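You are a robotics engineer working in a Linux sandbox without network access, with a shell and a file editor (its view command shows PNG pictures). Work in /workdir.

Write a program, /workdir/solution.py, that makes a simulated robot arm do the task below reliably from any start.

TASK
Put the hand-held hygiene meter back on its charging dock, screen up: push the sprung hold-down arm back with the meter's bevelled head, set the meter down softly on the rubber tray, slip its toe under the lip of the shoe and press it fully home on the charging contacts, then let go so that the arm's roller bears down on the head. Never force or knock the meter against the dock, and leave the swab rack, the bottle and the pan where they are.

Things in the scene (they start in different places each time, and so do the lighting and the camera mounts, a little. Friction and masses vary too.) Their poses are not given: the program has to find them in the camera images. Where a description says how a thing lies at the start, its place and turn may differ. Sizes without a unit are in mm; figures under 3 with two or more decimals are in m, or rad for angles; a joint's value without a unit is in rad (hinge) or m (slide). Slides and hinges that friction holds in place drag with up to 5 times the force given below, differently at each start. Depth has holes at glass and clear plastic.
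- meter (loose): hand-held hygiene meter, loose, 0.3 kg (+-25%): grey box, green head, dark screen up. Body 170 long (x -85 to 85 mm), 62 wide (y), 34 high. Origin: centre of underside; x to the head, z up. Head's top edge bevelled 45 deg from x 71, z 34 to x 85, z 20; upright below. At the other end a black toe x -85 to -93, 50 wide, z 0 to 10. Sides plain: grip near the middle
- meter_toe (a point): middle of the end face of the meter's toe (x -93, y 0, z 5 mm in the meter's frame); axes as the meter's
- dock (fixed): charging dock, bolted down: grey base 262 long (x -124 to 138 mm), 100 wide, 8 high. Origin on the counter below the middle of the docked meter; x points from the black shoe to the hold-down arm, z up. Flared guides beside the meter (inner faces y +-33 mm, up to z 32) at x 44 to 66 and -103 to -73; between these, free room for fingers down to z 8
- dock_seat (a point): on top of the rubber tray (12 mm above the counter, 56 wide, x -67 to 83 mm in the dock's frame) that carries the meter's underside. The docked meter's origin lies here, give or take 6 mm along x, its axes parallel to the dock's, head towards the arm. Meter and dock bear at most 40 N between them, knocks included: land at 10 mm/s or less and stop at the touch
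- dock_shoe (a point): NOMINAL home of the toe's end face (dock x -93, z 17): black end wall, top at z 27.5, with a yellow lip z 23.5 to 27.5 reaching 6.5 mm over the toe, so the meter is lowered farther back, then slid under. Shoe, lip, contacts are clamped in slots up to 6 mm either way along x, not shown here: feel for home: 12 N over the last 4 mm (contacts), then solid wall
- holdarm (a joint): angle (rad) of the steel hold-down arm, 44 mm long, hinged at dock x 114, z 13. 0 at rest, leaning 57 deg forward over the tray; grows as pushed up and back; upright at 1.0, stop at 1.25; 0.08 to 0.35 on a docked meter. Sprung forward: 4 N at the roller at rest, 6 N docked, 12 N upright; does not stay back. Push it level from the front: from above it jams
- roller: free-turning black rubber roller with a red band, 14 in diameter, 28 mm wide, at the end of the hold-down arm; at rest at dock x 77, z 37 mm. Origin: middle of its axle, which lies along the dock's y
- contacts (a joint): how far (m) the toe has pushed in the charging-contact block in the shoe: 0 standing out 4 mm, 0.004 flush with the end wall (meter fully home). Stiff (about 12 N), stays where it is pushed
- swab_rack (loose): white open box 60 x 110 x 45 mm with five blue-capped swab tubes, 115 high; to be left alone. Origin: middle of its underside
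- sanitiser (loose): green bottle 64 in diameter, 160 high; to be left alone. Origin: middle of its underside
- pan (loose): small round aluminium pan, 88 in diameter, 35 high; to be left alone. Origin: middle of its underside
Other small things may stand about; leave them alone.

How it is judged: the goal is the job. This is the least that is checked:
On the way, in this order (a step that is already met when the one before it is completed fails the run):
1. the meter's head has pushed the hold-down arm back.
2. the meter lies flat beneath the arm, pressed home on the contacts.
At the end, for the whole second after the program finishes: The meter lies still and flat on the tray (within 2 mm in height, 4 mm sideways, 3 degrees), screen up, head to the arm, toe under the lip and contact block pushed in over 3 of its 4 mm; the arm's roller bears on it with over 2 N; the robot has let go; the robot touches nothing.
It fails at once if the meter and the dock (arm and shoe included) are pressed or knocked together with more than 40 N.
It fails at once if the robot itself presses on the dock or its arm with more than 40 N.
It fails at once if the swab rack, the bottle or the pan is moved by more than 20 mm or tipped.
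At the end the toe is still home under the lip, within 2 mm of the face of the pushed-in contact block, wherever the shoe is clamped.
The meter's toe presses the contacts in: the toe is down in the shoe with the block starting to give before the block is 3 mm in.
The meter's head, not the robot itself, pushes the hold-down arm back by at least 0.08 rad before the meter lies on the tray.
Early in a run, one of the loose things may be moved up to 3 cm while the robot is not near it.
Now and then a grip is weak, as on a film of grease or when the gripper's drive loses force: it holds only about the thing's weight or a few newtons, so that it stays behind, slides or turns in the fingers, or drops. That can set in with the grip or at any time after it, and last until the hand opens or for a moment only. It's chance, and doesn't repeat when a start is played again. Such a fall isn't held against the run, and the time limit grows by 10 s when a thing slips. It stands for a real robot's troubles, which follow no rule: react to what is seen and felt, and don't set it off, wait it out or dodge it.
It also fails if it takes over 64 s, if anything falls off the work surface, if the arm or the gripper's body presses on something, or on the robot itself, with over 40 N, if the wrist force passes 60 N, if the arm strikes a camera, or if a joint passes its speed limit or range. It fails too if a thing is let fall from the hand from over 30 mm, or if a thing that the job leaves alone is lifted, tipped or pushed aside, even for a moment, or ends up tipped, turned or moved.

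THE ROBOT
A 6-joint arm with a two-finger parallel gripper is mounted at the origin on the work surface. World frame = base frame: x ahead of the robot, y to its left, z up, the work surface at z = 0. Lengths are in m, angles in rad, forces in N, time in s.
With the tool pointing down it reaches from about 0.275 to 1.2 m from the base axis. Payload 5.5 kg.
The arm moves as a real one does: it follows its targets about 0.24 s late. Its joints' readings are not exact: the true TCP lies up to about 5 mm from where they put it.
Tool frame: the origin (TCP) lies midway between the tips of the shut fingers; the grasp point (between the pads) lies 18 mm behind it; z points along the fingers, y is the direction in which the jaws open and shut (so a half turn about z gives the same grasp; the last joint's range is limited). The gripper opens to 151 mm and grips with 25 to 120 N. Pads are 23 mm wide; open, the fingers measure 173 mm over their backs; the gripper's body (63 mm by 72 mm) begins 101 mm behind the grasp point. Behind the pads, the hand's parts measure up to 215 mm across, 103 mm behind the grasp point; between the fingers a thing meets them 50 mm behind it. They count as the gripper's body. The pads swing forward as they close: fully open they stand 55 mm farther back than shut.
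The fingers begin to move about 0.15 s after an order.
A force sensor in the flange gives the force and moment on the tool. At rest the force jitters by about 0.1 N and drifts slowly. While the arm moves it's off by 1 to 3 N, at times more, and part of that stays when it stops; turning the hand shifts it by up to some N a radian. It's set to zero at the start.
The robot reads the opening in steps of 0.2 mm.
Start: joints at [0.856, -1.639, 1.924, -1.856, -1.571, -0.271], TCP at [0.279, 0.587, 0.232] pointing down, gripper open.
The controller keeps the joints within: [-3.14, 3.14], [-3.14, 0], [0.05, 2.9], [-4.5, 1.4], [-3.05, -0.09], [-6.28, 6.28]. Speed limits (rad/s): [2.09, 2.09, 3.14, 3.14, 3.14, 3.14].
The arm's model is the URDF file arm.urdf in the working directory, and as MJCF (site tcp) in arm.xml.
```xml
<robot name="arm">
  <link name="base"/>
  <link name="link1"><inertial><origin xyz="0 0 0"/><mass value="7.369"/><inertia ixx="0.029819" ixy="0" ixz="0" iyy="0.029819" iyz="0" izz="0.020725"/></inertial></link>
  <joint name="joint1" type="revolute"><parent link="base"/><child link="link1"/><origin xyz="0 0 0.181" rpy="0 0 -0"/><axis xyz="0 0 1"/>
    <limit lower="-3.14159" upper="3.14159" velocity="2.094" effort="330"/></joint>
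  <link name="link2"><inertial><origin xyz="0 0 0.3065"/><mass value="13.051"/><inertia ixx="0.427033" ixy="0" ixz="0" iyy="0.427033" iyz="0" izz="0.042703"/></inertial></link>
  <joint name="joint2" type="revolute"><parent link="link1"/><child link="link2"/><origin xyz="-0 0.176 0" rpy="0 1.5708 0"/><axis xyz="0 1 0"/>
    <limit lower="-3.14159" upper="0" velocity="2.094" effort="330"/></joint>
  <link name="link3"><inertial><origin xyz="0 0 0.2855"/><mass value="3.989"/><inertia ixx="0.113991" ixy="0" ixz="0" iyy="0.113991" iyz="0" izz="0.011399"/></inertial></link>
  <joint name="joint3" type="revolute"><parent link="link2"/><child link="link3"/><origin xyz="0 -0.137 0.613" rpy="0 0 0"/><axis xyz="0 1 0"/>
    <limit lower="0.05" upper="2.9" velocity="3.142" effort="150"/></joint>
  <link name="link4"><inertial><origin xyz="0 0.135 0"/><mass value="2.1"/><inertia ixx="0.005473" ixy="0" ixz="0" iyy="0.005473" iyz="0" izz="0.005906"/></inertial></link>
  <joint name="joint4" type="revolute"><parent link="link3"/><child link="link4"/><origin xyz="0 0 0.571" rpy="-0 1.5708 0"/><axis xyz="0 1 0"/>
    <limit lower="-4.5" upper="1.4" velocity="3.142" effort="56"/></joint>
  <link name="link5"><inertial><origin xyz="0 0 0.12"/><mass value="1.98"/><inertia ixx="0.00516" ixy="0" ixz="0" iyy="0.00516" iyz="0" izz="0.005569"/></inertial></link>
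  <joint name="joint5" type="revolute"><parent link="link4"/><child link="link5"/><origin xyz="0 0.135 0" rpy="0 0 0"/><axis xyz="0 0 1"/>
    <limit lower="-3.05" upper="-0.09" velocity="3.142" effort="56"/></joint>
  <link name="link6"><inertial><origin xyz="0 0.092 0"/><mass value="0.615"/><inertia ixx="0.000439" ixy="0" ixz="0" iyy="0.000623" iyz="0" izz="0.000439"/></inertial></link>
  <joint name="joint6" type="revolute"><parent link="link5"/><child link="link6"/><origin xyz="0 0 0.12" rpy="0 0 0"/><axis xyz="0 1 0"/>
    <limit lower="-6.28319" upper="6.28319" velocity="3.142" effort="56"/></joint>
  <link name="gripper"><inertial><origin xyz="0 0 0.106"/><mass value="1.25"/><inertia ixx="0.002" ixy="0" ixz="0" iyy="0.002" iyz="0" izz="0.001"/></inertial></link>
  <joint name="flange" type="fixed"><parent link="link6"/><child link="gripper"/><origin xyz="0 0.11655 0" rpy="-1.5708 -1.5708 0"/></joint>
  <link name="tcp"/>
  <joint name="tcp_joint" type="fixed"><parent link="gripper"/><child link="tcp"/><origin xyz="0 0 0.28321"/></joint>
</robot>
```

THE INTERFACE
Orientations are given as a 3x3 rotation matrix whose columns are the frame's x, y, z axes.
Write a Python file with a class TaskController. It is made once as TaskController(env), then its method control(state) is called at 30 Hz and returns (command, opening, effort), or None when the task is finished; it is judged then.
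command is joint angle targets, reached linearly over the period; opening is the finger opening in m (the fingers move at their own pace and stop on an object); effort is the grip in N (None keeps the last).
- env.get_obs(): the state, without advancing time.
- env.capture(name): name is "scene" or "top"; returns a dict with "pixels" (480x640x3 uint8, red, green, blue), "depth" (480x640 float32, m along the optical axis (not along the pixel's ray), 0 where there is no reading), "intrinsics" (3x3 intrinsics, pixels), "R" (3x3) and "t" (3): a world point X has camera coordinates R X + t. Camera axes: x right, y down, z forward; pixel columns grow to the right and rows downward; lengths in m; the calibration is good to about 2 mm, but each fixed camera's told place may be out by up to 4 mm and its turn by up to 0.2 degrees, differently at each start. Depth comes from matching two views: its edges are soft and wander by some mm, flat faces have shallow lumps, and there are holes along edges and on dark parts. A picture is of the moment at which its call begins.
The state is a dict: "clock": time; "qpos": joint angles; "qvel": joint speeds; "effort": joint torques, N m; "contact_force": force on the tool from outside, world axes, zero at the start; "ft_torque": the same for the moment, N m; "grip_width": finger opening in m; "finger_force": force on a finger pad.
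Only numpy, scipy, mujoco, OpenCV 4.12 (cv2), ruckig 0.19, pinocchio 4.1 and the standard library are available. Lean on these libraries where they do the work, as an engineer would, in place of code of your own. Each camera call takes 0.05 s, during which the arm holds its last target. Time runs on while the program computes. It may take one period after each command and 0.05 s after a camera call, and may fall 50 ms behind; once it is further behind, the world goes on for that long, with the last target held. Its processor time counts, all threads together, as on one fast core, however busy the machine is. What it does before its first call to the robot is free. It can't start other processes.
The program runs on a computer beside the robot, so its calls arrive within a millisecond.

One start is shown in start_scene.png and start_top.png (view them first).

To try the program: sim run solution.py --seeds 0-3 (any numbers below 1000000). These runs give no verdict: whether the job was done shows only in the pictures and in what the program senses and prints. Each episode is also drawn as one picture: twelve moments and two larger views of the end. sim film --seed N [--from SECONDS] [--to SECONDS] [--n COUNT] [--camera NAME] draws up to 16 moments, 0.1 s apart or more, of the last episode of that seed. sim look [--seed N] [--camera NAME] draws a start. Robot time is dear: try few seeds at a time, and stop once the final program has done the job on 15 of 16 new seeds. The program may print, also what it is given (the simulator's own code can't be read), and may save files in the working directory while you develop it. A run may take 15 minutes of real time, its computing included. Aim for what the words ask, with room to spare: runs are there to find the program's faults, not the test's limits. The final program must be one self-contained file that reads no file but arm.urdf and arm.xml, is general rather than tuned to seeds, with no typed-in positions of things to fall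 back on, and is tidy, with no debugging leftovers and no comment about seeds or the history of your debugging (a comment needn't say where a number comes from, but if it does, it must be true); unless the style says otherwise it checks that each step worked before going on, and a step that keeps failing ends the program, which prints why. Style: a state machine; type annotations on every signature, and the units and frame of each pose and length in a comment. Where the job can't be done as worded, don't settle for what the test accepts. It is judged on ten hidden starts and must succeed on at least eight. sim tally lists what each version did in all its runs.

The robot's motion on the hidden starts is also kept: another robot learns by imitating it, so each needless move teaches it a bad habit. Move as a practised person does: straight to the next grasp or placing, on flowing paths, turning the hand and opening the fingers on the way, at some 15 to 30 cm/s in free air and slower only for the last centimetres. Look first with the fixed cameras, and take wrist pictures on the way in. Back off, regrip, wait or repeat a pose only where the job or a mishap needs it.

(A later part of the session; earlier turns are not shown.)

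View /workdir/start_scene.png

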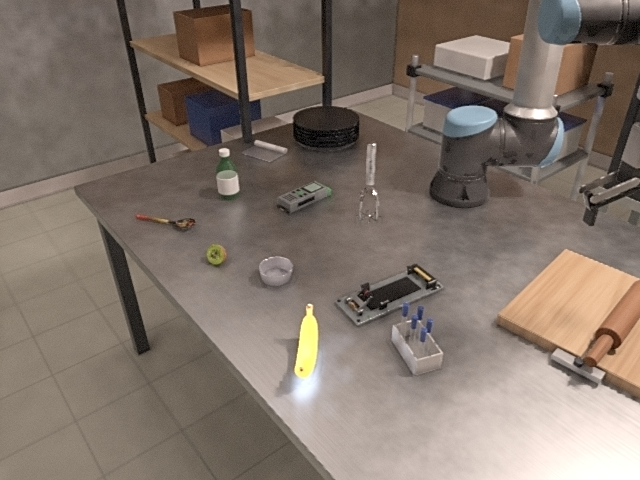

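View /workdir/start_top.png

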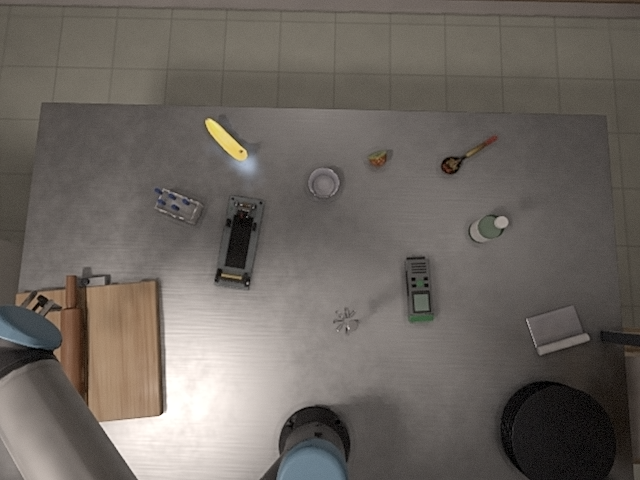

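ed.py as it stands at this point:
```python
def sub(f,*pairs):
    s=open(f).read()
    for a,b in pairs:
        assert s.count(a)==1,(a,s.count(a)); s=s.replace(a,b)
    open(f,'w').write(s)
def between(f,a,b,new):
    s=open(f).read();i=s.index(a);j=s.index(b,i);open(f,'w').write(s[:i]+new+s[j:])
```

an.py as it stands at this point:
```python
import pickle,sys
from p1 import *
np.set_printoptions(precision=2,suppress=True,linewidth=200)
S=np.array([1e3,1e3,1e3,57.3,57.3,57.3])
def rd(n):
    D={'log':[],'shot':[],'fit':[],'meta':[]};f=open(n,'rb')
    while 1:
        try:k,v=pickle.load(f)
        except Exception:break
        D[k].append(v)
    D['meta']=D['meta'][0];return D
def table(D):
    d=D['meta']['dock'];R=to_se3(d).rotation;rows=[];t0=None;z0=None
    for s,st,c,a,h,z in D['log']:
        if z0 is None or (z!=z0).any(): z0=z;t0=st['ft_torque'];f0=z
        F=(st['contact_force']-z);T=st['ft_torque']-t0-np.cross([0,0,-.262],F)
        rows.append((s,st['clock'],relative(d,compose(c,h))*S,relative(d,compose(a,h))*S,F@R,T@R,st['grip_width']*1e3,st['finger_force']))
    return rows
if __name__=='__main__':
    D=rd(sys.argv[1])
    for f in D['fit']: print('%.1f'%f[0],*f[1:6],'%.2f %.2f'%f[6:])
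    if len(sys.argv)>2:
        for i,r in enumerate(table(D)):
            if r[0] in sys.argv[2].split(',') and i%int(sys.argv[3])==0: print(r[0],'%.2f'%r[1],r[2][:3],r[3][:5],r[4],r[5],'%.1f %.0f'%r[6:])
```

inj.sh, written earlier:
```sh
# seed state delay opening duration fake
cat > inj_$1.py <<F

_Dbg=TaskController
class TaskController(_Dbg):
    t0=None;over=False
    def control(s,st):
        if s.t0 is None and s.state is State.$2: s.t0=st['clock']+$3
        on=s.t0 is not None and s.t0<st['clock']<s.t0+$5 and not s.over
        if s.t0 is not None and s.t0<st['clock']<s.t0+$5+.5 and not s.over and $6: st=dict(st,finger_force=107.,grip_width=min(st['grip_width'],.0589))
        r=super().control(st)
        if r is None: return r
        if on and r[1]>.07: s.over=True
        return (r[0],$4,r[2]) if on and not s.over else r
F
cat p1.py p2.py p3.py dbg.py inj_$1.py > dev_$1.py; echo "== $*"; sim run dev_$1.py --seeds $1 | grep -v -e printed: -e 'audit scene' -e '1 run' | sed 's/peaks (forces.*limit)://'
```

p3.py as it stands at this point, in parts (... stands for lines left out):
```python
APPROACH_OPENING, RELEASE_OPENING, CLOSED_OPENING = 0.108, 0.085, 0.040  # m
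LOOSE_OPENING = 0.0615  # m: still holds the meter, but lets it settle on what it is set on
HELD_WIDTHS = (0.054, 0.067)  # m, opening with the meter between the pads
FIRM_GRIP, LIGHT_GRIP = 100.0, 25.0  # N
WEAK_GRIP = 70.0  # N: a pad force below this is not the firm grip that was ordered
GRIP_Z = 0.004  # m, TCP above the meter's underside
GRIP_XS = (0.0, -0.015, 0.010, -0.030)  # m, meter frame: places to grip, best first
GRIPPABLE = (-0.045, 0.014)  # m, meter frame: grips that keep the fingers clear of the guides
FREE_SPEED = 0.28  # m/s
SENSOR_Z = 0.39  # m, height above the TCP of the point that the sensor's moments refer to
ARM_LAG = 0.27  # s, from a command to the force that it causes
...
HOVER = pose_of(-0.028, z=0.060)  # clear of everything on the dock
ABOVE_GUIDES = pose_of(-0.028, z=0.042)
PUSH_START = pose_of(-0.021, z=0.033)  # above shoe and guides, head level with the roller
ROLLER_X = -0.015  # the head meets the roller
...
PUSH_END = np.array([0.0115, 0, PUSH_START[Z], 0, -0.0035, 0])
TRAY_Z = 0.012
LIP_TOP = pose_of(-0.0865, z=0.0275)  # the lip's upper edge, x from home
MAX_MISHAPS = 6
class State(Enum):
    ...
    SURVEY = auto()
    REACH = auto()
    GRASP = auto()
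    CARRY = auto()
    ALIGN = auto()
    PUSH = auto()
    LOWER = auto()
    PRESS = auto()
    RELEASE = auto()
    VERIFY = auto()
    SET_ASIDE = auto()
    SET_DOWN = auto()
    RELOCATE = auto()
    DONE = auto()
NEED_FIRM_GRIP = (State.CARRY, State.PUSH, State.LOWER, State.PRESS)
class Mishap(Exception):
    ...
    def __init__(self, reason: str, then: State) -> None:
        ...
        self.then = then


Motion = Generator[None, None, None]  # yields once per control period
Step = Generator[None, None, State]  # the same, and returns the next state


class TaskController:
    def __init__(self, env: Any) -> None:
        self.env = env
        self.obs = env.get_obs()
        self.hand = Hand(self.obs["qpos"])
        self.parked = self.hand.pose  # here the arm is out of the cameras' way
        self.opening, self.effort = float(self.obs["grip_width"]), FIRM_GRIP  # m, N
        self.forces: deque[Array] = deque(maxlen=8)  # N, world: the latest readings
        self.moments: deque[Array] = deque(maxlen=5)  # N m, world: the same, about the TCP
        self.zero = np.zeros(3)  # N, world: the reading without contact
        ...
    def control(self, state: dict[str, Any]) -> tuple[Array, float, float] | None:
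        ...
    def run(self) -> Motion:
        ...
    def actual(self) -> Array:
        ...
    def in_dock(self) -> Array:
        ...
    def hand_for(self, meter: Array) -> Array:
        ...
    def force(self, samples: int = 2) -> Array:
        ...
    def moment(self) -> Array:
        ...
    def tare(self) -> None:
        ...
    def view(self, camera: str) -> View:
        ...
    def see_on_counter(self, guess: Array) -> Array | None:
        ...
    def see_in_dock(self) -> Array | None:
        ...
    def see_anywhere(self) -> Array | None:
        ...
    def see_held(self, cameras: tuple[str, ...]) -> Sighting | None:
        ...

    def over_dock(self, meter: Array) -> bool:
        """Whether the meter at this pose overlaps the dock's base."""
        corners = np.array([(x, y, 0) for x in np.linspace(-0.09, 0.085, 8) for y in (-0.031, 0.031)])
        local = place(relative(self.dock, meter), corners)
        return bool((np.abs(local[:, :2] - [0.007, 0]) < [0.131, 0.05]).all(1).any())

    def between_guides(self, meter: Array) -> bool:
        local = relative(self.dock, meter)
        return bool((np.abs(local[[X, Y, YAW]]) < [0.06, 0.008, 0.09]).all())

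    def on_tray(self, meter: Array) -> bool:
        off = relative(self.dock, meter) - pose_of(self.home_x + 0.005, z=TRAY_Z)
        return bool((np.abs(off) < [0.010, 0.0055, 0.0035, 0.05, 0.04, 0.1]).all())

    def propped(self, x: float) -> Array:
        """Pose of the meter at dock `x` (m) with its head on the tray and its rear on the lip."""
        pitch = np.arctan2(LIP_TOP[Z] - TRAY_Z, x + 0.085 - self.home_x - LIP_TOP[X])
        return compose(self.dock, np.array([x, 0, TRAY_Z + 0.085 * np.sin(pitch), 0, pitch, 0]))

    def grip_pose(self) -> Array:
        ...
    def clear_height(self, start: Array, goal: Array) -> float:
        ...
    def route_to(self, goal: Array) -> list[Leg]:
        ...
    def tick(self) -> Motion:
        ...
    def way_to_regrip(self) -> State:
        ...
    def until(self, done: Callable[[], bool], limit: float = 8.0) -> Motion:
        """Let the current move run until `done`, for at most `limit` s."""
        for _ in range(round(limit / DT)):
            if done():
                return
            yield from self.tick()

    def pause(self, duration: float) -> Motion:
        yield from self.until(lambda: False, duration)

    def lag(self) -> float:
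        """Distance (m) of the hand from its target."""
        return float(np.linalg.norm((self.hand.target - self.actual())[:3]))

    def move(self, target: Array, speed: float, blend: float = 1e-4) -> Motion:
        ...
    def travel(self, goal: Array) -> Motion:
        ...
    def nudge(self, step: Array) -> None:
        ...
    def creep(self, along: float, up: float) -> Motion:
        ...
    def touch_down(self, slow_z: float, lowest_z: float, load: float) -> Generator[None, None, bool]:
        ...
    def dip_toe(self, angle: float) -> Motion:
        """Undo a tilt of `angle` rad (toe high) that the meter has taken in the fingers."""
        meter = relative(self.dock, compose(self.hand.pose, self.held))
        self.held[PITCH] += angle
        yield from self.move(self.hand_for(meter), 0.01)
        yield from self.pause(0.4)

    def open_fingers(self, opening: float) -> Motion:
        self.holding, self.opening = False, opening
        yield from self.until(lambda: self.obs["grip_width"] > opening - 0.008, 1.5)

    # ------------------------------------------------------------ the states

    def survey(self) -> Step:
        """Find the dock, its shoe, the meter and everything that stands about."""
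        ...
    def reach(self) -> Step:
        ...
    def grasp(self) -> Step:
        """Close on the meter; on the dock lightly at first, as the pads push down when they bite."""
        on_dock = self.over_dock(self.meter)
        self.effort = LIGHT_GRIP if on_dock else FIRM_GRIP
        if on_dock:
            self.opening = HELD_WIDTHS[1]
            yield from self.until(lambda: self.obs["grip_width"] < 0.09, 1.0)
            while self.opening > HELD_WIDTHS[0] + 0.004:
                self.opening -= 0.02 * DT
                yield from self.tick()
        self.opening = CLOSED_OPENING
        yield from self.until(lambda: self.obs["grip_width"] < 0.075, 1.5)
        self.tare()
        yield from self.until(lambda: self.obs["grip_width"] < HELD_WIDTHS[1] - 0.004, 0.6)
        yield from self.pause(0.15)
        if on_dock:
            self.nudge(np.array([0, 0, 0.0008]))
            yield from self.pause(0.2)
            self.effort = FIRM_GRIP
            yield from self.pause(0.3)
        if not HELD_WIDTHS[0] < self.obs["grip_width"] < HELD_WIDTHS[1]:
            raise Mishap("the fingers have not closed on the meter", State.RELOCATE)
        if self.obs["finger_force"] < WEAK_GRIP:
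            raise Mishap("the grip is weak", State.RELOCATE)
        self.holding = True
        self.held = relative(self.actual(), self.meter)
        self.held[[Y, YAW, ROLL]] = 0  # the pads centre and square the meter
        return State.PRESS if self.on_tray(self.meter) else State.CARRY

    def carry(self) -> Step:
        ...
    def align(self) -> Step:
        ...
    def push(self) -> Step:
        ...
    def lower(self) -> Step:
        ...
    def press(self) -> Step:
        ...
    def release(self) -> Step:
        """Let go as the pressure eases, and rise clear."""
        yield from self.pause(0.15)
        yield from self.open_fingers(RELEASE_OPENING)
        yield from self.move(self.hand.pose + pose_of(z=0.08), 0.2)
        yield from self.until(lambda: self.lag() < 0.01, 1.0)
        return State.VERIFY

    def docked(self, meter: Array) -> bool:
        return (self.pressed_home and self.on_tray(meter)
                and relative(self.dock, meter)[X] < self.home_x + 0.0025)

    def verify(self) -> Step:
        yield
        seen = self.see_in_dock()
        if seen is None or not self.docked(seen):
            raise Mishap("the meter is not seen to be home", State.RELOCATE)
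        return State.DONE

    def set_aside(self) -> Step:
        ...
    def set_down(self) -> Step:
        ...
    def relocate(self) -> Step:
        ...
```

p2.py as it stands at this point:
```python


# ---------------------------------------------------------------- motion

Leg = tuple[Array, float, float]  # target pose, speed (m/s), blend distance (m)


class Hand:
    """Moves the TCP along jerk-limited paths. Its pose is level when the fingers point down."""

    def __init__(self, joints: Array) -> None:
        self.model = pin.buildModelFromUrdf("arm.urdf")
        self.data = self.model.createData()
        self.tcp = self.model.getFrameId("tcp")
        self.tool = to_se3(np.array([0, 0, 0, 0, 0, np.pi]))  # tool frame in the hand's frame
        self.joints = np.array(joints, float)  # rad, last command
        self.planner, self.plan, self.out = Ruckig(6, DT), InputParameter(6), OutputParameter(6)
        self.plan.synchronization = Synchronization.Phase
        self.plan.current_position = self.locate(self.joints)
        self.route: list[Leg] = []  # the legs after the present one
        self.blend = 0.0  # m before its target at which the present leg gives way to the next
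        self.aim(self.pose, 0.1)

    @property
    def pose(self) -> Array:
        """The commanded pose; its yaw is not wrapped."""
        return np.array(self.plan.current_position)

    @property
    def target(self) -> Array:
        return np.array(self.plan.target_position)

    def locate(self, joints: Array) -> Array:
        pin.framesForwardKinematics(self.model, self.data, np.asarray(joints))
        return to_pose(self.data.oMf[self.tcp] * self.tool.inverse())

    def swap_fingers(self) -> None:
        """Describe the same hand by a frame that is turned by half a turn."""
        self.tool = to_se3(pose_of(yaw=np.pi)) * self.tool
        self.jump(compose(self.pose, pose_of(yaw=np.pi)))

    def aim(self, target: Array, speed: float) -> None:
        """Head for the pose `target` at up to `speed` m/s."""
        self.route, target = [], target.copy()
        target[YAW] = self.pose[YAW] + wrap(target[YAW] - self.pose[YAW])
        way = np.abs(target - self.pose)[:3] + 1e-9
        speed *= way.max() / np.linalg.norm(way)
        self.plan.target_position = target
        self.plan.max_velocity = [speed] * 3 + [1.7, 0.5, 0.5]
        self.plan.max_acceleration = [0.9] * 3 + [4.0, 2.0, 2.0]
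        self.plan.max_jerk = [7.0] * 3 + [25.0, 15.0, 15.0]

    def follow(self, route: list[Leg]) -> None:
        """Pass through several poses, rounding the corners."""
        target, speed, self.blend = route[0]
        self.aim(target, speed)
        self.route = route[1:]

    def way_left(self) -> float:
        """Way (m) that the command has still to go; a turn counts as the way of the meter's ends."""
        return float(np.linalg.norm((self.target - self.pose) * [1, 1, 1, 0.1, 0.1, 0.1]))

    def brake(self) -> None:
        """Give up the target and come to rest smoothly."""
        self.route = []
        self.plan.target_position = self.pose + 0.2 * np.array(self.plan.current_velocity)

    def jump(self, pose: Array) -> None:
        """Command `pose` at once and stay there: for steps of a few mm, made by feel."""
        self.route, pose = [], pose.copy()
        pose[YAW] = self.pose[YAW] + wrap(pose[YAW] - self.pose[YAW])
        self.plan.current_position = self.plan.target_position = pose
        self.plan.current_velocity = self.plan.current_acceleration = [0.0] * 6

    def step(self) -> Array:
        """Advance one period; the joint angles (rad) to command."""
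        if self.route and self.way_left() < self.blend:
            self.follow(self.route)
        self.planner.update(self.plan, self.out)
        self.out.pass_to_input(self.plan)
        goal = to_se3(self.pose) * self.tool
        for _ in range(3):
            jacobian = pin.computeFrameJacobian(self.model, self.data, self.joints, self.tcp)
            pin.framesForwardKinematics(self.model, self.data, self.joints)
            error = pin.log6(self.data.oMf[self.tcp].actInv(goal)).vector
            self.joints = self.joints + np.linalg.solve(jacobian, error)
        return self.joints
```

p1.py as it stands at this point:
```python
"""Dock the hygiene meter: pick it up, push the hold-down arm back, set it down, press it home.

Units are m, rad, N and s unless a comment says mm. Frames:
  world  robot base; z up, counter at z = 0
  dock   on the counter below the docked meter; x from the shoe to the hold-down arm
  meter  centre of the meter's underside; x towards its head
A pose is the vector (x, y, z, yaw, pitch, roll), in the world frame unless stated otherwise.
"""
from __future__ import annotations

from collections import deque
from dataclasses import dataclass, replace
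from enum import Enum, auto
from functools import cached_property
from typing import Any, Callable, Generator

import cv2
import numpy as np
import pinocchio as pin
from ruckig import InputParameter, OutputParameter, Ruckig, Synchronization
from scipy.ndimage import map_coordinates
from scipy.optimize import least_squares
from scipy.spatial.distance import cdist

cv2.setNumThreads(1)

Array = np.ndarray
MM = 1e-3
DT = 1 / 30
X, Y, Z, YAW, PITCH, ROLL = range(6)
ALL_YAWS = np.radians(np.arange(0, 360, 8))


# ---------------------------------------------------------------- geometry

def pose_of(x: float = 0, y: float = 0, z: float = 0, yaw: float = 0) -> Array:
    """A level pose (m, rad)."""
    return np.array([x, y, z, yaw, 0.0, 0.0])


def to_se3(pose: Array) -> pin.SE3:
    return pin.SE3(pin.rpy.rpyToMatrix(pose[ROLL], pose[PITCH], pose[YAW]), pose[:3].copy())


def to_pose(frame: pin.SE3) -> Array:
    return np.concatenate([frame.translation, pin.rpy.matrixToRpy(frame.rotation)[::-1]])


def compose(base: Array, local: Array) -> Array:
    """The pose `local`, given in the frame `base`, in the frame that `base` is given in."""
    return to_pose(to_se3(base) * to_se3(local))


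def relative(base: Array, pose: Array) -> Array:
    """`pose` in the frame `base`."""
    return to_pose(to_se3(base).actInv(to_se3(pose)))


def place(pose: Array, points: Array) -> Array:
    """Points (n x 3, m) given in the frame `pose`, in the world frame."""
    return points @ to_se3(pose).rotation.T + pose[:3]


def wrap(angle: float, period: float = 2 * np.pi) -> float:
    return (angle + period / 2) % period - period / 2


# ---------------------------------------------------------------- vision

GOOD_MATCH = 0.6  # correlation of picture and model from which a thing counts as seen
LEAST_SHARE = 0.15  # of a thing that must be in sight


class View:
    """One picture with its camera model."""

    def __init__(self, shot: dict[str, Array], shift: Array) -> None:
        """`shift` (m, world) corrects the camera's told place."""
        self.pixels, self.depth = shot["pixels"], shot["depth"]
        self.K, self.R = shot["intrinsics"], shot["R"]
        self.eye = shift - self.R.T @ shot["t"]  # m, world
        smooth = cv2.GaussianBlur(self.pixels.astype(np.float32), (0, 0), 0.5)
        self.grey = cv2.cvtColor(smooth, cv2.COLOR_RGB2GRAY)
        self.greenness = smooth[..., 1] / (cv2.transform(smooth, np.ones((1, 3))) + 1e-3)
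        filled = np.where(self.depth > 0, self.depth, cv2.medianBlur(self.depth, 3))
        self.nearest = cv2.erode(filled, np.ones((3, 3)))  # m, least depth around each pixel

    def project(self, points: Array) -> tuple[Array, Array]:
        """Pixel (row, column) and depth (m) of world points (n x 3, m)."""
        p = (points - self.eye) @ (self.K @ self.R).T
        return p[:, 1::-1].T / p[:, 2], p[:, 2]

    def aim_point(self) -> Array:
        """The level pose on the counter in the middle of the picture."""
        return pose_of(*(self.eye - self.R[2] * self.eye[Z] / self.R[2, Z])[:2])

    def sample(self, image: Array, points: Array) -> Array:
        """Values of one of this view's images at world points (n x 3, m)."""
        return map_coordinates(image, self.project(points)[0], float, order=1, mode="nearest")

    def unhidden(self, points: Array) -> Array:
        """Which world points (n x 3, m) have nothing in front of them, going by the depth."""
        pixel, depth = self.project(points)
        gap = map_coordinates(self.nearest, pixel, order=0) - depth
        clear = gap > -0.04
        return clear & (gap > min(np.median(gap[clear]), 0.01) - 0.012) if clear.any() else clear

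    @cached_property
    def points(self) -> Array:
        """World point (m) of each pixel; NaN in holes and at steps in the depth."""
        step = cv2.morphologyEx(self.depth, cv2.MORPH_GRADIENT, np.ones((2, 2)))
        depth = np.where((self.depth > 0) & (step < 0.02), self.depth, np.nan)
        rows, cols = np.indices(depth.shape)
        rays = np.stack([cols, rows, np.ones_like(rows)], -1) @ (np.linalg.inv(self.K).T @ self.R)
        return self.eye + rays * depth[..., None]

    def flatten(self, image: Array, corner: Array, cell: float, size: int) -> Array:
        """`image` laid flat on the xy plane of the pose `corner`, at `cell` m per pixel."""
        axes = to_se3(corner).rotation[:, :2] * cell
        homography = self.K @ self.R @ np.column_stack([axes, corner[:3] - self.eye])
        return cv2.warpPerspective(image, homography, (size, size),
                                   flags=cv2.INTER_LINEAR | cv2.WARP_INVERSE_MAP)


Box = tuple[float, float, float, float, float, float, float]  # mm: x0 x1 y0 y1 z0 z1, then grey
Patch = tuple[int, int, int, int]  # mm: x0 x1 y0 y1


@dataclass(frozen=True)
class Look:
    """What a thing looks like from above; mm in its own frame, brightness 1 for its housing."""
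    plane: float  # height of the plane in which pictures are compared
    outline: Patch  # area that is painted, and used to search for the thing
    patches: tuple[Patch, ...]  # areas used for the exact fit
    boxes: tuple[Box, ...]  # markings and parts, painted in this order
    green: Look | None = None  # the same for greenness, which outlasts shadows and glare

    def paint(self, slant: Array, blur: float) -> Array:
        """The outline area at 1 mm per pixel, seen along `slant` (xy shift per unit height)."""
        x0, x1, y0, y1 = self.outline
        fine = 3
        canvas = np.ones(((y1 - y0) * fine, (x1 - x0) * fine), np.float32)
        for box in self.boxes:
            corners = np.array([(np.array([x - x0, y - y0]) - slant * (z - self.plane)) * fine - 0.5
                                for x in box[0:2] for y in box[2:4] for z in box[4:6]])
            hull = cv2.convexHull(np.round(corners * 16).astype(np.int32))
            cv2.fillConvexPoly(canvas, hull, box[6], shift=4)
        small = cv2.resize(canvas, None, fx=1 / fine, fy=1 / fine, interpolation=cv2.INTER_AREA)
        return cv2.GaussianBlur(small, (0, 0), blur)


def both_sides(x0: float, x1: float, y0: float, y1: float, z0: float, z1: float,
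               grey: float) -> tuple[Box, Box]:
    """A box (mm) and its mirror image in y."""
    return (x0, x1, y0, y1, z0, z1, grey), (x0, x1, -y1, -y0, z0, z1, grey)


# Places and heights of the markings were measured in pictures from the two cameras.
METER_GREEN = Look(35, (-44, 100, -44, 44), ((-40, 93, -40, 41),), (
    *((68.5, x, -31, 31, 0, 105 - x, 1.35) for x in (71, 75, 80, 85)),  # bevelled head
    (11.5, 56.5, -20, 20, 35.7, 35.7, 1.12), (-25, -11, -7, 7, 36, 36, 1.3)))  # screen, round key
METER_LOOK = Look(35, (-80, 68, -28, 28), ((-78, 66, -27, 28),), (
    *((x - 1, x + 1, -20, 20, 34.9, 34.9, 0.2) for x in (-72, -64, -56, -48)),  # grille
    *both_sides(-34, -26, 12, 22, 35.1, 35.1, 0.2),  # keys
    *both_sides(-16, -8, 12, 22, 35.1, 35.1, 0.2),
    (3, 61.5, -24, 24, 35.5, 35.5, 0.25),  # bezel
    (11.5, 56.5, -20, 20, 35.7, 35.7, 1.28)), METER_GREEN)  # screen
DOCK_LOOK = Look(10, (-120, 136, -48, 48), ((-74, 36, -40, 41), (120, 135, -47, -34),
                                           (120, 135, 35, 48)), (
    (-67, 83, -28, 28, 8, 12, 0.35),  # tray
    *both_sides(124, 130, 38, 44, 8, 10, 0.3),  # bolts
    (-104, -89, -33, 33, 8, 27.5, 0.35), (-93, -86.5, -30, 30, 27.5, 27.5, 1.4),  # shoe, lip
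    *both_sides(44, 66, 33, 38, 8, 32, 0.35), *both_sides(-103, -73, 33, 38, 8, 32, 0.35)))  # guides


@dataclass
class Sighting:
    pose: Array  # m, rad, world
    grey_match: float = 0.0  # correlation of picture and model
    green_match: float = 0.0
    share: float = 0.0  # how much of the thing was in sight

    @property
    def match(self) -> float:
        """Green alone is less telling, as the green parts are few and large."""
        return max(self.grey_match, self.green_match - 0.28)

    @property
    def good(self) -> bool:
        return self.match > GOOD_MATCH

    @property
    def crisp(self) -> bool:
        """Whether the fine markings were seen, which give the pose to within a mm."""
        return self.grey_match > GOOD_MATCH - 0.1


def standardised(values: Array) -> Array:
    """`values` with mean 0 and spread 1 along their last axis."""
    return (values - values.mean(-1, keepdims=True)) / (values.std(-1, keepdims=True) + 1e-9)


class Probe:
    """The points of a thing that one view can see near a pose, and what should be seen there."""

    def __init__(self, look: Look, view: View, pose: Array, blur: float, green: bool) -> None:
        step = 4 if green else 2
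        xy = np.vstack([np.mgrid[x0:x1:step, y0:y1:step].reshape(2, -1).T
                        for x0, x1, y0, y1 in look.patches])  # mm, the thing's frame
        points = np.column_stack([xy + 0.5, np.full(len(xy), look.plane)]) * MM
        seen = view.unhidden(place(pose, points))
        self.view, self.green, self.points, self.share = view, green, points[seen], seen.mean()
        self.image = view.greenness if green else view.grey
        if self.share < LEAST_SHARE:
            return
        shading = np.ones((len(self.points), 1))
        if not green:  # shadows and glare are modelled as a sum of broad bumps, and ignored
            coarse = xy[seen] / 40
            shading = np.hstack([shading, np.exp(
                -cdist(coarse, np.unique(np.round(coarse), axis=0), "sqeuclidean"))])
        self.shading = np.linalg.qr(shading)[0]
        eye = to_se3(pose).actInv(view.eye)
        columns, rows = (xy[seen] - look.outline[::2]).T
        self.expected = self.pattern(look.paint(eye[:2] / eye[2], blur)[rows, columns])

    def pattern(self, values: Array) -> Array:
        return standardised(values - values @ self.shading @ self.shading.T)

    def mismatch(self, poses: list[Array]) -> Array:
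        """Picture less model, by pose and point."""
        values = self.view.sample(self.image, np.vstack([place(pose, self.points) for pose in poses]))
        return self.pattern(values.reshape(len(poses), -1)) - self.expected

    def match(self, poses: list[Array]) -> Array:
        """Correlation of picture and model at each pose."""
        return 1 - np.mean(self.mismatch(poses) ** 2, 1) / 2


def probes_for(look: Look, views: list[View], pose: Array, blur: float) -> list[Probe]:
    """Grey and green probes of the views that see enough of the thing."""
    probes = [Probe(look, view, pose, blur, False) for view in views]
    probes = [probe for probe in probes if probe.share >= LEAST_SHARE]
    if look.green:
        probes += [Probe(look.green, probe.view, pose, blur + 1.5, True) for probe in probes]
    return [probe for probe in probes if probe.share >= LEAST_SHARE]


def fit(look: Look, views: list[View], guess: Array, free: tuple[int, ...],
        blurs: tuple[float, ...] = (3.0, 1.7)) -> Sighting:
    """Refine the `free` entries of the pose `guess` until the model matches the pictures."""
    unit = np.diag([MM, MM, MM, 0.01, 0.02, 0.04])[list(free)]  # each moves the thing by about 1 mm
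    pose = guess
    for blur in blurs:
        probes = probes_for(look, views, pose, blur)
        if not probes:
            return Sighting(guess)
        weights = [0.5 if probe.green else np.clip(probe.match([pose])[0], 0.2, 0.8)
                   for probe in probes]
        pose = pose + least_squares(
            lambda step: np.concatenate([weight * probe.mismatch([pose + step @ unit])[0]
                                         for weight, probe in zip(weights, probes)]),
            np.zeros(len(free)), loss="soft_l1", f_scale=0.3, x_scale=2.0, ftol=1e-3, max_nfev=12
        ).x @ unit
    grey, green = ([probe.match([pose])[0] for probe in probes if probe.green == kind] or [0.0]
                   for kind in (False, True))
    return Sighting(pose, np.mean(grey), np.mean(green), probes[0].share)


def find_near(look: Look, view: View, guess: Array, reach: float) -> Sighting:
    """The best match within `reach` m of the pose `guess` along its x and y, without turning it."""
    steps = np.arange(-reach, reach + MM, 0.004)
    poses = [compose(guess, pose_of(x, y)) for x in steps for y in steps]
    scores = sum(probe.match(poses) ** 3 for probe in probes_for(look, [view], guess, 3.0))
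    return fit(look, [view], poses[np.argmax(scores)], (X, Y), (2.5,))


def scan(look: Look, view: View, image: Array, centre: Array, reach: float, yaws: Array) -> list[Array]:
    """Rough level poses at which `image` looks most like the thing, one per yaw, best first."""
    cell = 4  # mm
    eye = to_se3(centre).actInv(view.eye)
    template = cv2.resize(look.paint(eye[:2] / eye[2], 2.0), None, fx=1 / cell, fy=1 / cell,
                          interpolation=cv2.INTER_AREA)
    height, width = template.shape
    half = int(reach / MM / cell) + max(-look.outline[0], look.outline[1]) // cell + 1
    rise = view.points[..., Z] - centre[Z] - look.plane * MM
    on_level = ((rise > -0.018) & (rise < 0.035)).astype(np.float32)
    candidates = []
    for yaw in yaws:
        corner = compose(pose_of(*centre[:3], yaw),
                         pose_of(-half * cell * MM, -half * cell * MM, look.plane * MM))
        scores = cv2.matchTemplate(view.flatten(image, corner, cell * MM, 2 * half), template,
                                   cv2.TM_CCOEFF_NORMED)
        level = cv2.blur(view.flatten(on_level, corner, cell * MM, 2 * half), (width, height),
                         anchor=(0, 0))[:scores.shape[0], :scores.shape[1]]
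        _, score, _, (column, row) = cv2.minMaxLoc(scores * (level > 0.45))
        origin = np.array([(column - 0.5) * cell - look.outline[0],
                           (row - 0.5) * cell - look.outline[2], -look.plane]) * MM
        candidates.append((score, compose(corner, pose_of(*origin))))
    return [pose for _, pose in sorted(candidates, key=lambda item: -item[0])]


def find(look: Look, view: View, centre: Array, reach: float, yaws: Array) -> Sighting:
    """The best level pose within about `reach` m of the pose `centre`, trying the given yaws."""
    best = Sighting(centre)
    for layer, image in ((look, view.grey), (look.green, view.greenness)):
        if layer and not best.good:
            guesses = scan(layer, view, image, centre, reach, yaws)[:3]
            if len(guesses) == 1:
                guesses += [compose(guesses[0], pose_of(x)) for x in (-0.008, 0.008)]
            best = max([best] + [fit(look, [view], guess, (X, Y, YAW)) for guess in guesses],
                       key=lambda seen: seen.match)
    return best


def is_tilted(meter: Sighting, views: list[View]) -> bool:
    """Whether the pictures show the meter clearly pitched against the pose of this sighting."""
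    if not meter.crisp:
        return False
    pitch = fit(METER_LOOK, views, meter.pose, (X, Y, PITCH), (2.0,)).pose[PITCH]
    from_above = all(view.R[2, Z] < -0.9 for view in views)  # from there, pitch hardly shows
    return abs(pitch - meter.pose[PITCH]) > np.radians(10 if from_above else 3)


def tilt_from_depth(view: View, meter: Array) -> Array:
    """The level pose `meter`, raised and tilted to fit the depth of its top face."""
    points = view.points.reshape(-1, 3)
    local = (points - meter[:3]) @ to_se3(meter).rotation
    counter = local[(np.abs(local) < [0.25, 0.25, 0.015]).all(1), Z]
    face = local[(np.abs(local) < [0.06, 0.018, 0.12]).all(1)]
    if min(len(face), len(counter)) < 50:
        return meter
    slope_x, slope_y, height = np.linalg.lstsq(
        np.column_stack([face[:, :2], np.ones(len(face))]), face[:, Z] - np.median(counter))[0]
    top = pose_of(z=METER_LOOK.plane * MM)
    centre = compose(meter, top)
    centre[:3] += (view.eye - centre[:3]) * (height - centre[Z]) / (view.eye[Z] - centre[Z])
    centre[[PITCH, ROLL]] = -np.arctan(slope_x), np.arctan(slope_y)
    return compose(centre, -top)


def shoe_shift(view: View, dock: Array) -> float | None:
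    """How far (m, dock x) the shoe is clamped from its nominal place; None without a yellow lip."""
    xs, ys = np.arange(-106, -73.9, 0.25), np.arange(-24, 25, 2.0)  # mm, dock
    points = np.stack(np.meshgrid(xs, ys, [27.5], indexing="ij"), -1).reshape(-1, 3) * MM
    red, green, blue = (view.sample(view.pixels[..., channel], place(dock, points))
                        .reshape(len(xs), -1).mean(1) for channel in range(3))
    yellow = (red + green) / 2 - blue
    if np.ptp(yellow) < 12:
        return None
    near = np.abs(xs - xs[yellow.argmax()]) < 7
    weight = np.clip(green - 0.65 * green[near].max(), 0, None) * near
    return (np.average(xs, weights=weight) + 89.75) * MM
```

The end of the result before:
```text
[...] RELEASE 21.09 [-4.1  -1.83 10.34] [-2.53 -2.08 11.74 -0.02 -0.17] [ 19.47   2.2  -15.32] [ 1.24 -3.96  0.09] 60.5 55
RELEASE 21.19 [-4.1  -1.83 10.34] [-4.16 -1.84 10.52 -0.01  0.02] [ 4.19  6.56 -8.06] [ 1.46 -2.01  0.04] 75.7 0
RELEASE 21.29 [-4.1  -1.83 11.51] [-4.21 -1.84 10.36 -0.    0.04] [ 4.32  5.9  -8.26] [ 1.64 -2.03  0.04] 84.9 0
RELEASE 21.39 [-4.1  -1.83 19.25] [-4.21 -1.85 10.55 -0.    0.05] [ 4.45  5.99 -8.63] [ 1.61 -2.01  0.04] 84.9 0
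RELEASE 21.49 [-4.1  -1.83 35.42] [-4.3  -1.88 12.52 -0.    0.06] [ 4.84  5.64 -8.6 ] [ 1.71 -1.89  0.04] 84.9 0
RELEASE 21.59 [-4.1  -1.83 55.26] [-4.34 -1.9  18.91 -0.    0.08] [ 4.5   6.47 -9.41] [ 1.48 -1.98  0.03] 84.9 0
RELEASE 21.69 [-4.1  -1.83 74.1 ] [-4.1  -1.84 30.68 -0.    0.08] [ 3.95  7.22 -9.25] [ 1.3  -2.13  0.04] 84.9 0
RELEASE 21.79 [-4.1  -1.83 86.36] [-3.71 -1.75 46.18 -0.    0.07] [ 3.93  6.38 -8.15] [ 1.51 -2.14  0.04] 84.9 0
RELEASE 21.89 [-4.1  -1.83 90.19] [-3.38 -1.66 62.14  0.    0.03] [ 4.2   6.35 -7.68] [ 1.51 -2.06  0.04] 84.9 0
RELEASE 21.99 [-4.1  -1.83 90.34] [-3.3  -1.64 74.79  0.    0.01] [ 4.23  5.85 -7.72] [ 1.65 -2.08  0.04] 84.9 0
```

```bash
cd /workdir; timeout 60 python3 - <<'E'
from ed import *
sub('p3.py',
('''        self.effort = LIGHT_GRIP if on_dock else FIRM_GRIP
        if on_dock:
            self.opening = HELD_WIDTHS[1]
            yield from self.until(lambda: self.obs["grip_width"] < 0.09, 1.0)
            while self.opening > HELD_WIDTHS[0] + 0.004:
                self.opening -= 0.02 * DT
                yield from self.tick()
        self.opening = CLOSED_OPENING
        yield from self.until(lambda: self.obs["grip_width"] < 0.075, 1.5)
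        self.tare()
''','''        self.effort = LIGHT_GRIP if on_dock else FIRM_GRIP
        self.opening = HELD_WIDTHS[1] if on_dock else CLOSED_OPENING
        yield from self.until(lambda: self.obs["grip_width"] < 0.075, 1.5)
        self.tare()
        while self.opening > HELD_WIDTHS[0] + 0.004:
            self.opening -= 0.02 * DT
            yield from self.tick()
        self.opening = CLOSED_OPENING
'''),
('"""Close on the meter; on the dock lightly at first, as the pads push down when they bite."""','"""Close on the meter; on the dock gently, as the pads push down when they bite."""'),
('''    def verify(self) -> Step:
''','''    def verify(self) -> Step:
        """Check in a picture that the meter has stayed flat and home."""
'''),
('''    def docked(self, meter: Array) -> bool:
        return (self.pressed_home and self.on_tray(meter)
                and relative(self.dock, meter)[X] < self.home_x + 0.0025)

''',''),
('''    def propped(self''','''    def docked(self, meter: Array) -> bool:
        """Whether the end wall was felt and the meter at this pose lies home."""
        return (self.pressed_home and self.on_tray(meter)
                and relative(self.dock, meter)[X] < self.home_x + 0.0025)

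    def propped(self'''),
('''    def between_guides(self, meter: Array) -> bool:
''','''    def between_guides(self, meter: Array) -> bool:
        """Whether the meter at this pose is in line with the dock, at whatever height."""
'''),
('''    def on_tray(self, meter: Array) -> bool:
''','''    def on_tray(self, meter: Array) -> bool:
        """Whether the meter at this pose lies flat on the tray, home or not."""
'''),
('''    def pause(self, duration: float) -> Motion:
''','''    def pause(self, duration: float) -> Motion:
        """Let the current move run for `duration` s."""
'''),
('''    def open_fingers(self, opening: float) -> Motion:
''','''    def open_fingers(self, opening: float) -> Motion:
        """Let go, opening the fingers to `opening` m."""
'''),
('''class TaskController:
''','''class TaskController:
    """The state machine. Each state checks its result, and raises a Mishap if that is wrong."""

'''))
sub('p2.py',('''    def locate(self, joints: Array) -> Array:
''','''    def locate(self, joints: Array) -> Array:
        """The hand's pose at these joint angles (rad)."""
'''))
sub('p1.py',('''unless stated otherwise.
''','''unless stated otherwise.

The job runs SURVEY, REACH, GRASP, CARRY, ALIGN, PUSH, LOWER, PRESS, RELEASE, VERIFY. After a slip,
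SET_ASIDE or SET_DOWN brings the meter to rest, and RELOCATE finds it for a new grip.
'''))
E
cat p1.py p2.py p3.py > solution.py; awk 'length>100{print FILENAME":"FNR": "length}' p?.py | wc -l;  awk 'length>100{print FILENAME":"FNR": "$0}' p?.py; timeout 60 python3 - <<'E'
import ast,re
s=open('/workdir/solution.py').read();t=ast.parse(s)
for n in ast.walk(t):
    if isinstance(n,ast.FunctionDef):
        if n.returns is None or any(a.annotation is None and a.arg!='self' for a in n.args.args): print('unannotated',n.name)
names={n.id for n in ast.walk(t) if isinstance(n,ast.Name)}|{n.name for n in ast.walk(t) if isinstance(n,(ast.FunctionDef,ast.ClassDef,ast.alias))}|{n.attr for n in ast.walk(t) if isinstance(n,ast.Attribute) and isinstance(n.ctx,ast.Store)}
print([n for n in names if len(re.findall(r'\b'+re.escape(n)+r'\b',s))<2])
E
```

```text
12
p1.py:176:     *both_sides(44, 66, 33, 38, 8, 32, 0.35), *both_sides(-103, -73, 33, 38, 8, 32, 0.35)))  # guides
p1.py:234:         values = self.view.sample(self.image, np.vstack([place(pose, self.points) for pose in poses]))
p1.py:280: def scan(look: Look, view: View, image: Array, centre: Array, reach: float, yaws: Array) -> list[Array]:
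p2.py:61:         """Way (m) that the command has still to go; a turn counts as the way of the meter's ends."""
p3.py:153:             seen = find(METER_LOOK, view, guess, 0.04, guess[YAW] + np.radians(np.arange(-24, 25, 6)))
p3.py:178:         if guess[Z] < 0.005 and np.abs(guess[PITCH:]).max() < 0.14 and not self.over_dock(seen.pose):
p3.py:205:         corners = np.array([(x, y, 0) for x in np.linspace(-0.09, 0.085, 8) for y in (-0.031, 0.031)])
p3.py:324:     def touch_down(self, slow_z: float, lowest_z: float, load: float) -> Generator[None, None, bool]:
p3.py:380:         in_meter = np.abs((points - self.meter[:3]) @ to_se3(self.meter).rotation) < [0.11, 0.045, 0.06]
p3.py:561:         back = self.home_x + PUSH_END[X] - relative(self.dock, compose(self.hand.pose, self.held))[X]
p3.py:563:             yield from self.move(self.hand.pose + pose_of(*to_se3(self.dock).rotation @ step), 0.012)
p3.py:625:                 yield from self.travel(pose_of(*(self.hand.pose[:2] + aside), 0.18, self.hand.pose[YAW]))
['TaskController', 'numpy', 'Exception', 'set_aside', 'zip', 'getattr', 'release', 'align', 'set_down', 'max_velocity', 'grasp', 'max_acceleration', 'verify', 'super', 'carry', 'relocate', 'synchronization', 'sorted', 'pinocchio', 'max_jerk', 'current_acceleration', 'annotations', 'StopIteration']
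```

```bash
cd /workdir; timeout 60 python3 - <<'E'
from ed import *
sub('p1.py',
('''    *both_sides(44, 66, 33, 38, 8, 32, 0.35), *both_sides(-103, -73, 33, 38, 8, 32, 0.35)))  # guides''',
'''    *both_sides(44, 66, 33, 38, 8, 32, 0.35),  # guides
    *both_sides(-103, -73, 33, 38, 8, 32, 0.35)))'''),
('''        values = self.view.sample(self.image, np.vstack([place(pose, self.points) for pose in poses]))
''','''        points = np.vstack([place(pose, self.points) for pose in poses])
        values = self.view.sample(self.image, points)
'''),
('reach: float, yaws: Array) -> list[Array]:','reach: float,\n         yaws: Array) -> list[Array]:'))
sub('p2.py',('Way (m) that the command has still to go; a turn counts as the way of the meter\'s ends.','Way (m) the command has still to go; a turn counts as the way of the meter\'s ends.'))
sub('p3.py',
('''            seen = find(METER_LOOK, view, guess, 0.04, guess[YAW] + np.radians(np.arange(-24, 25, 6)))
''','''            yaws = guess[YAW] + np.radians(np.arange(-24, 25, 6))
            seen = find(METER_LOOK, view, guess, 0.04, yaws)
'''),
('''        if guess[Z] < 0.005 and np.abs(guess[PITCH:]).max() < 0.14 and not self.over_dock(seen.pose):
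''','''        lies_flat = guess[Z] < 0.005 and np.abs(guess[PITCH:]).max() < 0.14
        if lies_flat and not self.over_dock(seen.pose):
'''),
('''        corners = np.array([(x, y, 0) for x in np.linspace(-0.09, 0.085, 8) for y in (-0.031, 0.031)])
        local = place(relative(self.dock, meter), corners)''','''        sides = np.array([(x, y, 0) for x in np.linspace(-0.09, 0.085, 8) for y in (-0.031, 0.031)])
        local = place(relative(self.dock, meter), sides)'''),
('lowest_z: float, load: float) -> Gen','lowest_z: float,\n                   load: float) -> Gen'),
('''        in_meter = np.abs((points - self.meter[:3]) @ to_se3(self.meter).rotation) < [0.11, 0.045, 0.06]
''','''        from_meter = (points - self.meter[:3]) @ to_se3(self.meter).rotation
        in_meter = np.abs(from_meter) < [0.11, 0.045, 0.06]
'''),
('''        back = self.home_x + PUSH_END[X] - relative(self.dock, compose(self.hand.pose, self.held))[X]
        for step in ([back, 0, 0], [0, 0, 0.003]):
            yield from self.move(self.hand.pose + pose_of(*to_se3(self.dock).rotation @ step), 0.012)
''','''        meter = relative(self.dock, compose(self.hand.pose, self.held))
        for step in ([self.home_x + PUSH_END[X] - meter[X], 0, 0], [0, 0, 0.003]):
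            target = self.hand.pose + pose_of(*to_se3(self.dock).rotation @ step)
            yield from self.move(target, 0.012)
'''),
('''                yield from self.travel(pose_of(*(self.hand.pose[:2] + aside), 0.18, self.hand.pose[YAW]))
''','''                x, y = self.hand.pose[:2] + aside
                yield from self.travel(pose_of(x, y, 0.18, self.hand.pose[YAW]))
'''))
E
cat p1.py p2.py p3.py > solution.py; awk 'length>100' solution.py; timeout 900 sh inj.sh 30 PRESS 1.4 .0619 30 0 </dev/null; f=$(ls -t data/r_* | head -1); timeout 60 python3 an.py $f PRESS,GRASP,RELEASE 5 | awk '$2>15 && $1 ~ /^[A-Z]/'; timeout 900 sh inj.sh 31 CARRY 1.3 .07 .3 0 </dev/null
```

```text
== 30 PRESS 1.4 .0619 30 0
seed 30: ran (25.17 s, 0.88 s of it while the program computed)
   {'wrist_N': 26.73, 'joint_speed': 0.46}
    SURVEY 0.0; REACH 0.0; /workdir/data/r_533_161.pkl home_x 1.2
    GRASP 5.5; CARRY 6.1; ALIGN 8.5; PUSH 8.6; LOWER 11.6; PRESS 14.5; 16.1 s, PRESS: the grip has weakened
    RELOCATE 16.1; REACH 16.7; GRASP 17.1; PRESS 18.6; RELEASE 19.9; VERIFY 21.2; The meter is docked.
    END 21.2
    DONE 21.2;  audit top [-0.45 -0.54  0.    0.29 -0.    0.  ] 0.90 1.00
     audit both [-0.38 -0.55 -0.39  0.01 -0.2  -0.39] 0.90 1.00
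seed 30 drawn, picture: /workdir/pics/film_46_30.png
PRESS 15.10 [ 7.89 -2.9  13.41] [ 8.17 -2.87 12.62 -0.01 -0.06] [-3.06 -1.49 -4.04] [ 0.01  0.97 -0.16] 58.7 108
PRESS 15.27 [ 7.06 -2.9  13.32] [ 7.23 -2.87 12.61 -0.01 -0.07] [-2.08 -1.7  -4.  ] [ 0.11  1.11 -0.14] 58.7 108
PRESS 15.43 [ 6.23 -2.9  13.24] [ 6.44 -2.88 12.6  -0.01 -0.08] [-1.85 -1.7  -3.95] [ 0.15  1.02 -0.15] 58.7 108
PRESS 15.60 [ 5.39 -2.9  13.16] [ 5.7  -2.88 12.59 -0.01 -0.09] [-1.57 -1.52 -2.95] [ 0.13  0.95 -0.16] 58.7 108
PRESS 15.77 [ 4.56 -2.9  13.09] [ 5.16 -2.89 12.67 -0.01 -0.12] [ 1.9  -0.49 -4.68] [-0.08  0.41 -0.14] 58.7 108
PRESS 15.93 [ 3.73 -2.9  12.99] [ 4.98 -2.91 12.93 -0.01 -0.19] [ 6.25  0.1  -5.62] [-0.07 -0.18 -0.14] 58.7 108
GRASP 17.15 [ 7.63 -2.97 10.42] [ 5.81 -2.94 11.43  0.   -0.07] [-0.41 -0.6   0.06] [ 0.16 -0.14 -0.03] 108.0 0
GRASP 17.32 [ 7.63 -2.97 10.42] [ 7.05 -2.96 10.75 -0.   -0.01] [-0.93 -0.43  0.03] [ 0.1  -0.29 -0.04] 101.7 0
GRASP 17.48 [ 7.63 -2.97 10.42] [ 7.45 -2.97 10.51 -0.    0.01] [-0.92 -0.21  0.05] [ 0.06 -0.28 -0.03] 75.0 0
GRASP 17.65 [ 7.63 -2.97 10.42] [ 7.58 -2.97 10.44 -0.    0.01] [-0.26  0.34  0.59] [-0.09 -0.05  0.  ] 67.0 0
GRASP 17.82 [ 7.63 -2.97 10.42] [ 7.61 -2.97 10.43 -0.    0.01] [-0.32  0.84  0.37] [-0.22 -0.07 -0.01] 63.8 0
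GRASP 17.98 [ 7.63 -2.97 10.42] [ 7.67 -3.13 10.62  0.    0.01] [-7.69 -1.58 12.  ] [-0.19  1.15  0.08] 61.4 24
GRASP 18.15 [ 7.63 -2.97 11.22] [ 7.66 -3.12 10.64  0.    0.01] [-5.04 -1.75  9.95] [-0.19  0.83  0.08] 61.4 25
GRASP 18.32 [ 7.63 -2.97 11.22] [ 7.62 -3.09 10.78 -0.    0.01] [ 3.12 -1.6  -5.83] [-0.16 -0.3   0.08] 61.2 28
GRASP 18.48 [ 7.63 -2.97 11.22] [ 7.97 -3.08 11.42  0.   -0.02] [-0.56 -0.95  4.07] [-0.09  0.19  0.07] 58.9 106
PRESS 18.65 [ 3.75 -2.97 11.8 ] [ 4.41 -3.08 12.    0.    0.  ] [ 0.47 -1.18  2.23] [-0.03 -0.05  0.09] 58.9 106
PRESS 18.82 [ 2.91 -2.97 11.8 ] [ 4.24 -3.07 12.01 -0.   -0.  ] [ 1.33 -0.23  0.68] [-0.13 -0.18  0.04] 58.9 106
PRESS 18.98 [ 2.08 -2.97 11.75] [ 3.95 -3.09 12.07 -0.   -0.03] [ 8.7  -0.89 -7.01] [-0.   -0.89  0.06] 58.7 108
PRESS 19.15 [ 1.25 -2.97 11.62] [ 3.29 -3.09 12.06 -0.   -0.04] [ 9.09 -0.65 -6.96] [-0.06 -0.9   0.07] 58.7 108
PRESS 19.32 [ 0.41 -2.97 11.49] [ 2.6  -3.09 12.05 -0.   -0.05] [ 9.63 -0.86 -6.02] [ 0.05 -0.93  0.07] 58.7 108
PRESS 19.48 [-0.42 -2.97 11.37] [ 1.93 -3.09 12.03 -0.   -0.07] [10.63 -0.46 -5.15] [ 0.01 -0.86  0.08] 58.7 108
PRESS 19.65 [-1.25 -2.97 11.28] [ 1.25 -3.09 12.02 -0.   -0.09] [10.97  0.03 -5.  ] [-0.05 -0.96  0.09] 58.7 108
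PRESS 19.82 [-2.09 -2.97 11.18] [ 0.57 -3.09 12.01 -0.   -0.1 ] [12.73  0.06 -4.89] [-0.02 -1.19  0.06] 58.7 108
RELEASE 19.98 [ 0.13 -2.97 11.14] [ 0.43 -3.11 12.22 -0.01 -0.17] [16.41  0.19 -5.97] [ 0.12 -1.6   0.01] 58.7 108
RELEASE 20.15 [ 0.13 -2.97 11.14] [ 0.64 -3.05 11.95 -0.   -0.1 ] [3.72 1.04 7.42] [-0.07 -0.1   0.  ] 58.7 109
RELEASE 20.32 [ 0.13 -2.97 11.14] [-0.07 -2.98 11.21 -0.    0.03] [ 0.53 -0.02  0.55] [0.01 0.19 0.03] 75.7 0
RELEASE 20.48 [ 0.13 -2.97 16.48] [ 0.04 -2.97 11.21 -0.    0.04] [ 0.74  0.27 -0.56] [-0.07  0.22  0.03] 84.9 0
RELEASE 20.65 [ 0.13 -2.97 42.74] [-0.11 -2.96 14.84 -0.    0.07] [ 0.36  0.15 -1.41] [-0.01  0.13  0.02] 84.9 0
RELEASE 20.82 [ 0.13 -2.97 74.9 ] [ 0.09 -2.98 31.48 -0.    0.08] [ 1.42 -0.38 -1.75] [0.14 0.41 0.06] 84.9 0
RELEASE 20.98 [ 0.13 -2.97 90.45] [ 0.71 -3.03 57.84  0.    0.04] [ 0.86  0.52 -0.07] [-0.1   0.24  0.01] 84.9 0
RELEASE 21.15 [ 0.13 -2.97 91.14] [ 0.86 -3.03 78.73  0.   -0.  ] [0.36 0.09 0.6 ] [-0.01  0.11  0.01] 84.9 0
== 31 CARRY 1.3 .07 .3 0
seed 31: ran (28.68 s, 0.53 s of it while the program computed)
   {'wrist_N': 20.16, 'joint_speed': 0.24}
    SURVEY 0.0; REACH 0.0; /workdir/data/r_553_-277.pkl home_x -1.3
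    GRASP 4.4; CARRY 5.0; 6.5 s, CARRY: the grip has weakened
    SET_ASIDE 6.5; 6.9 s, SET_ASIDE: the meter has left the fingers
    RELOCATE 6.9; REACH 10.0; GRASP 12.7; CARRY 13.3; ALIGN 15.0; PUSH 15.0; LOWER 17.9; PRESS 21.0; RELEASE 23.3; VERIFY 24.6; The meter is docked.
    END 24.6
    DONE 24.6;  audit top [ 0.44  0.03  0.   -0.3   0.    0.  ] 0.94 0.99
     audit both [ 0.5  -0.76 -0.39 -0.19  0.24 -0.86] 0.86 0.99
seed 31 drawn, picture: /workdir/pics/film_47_31.png
```

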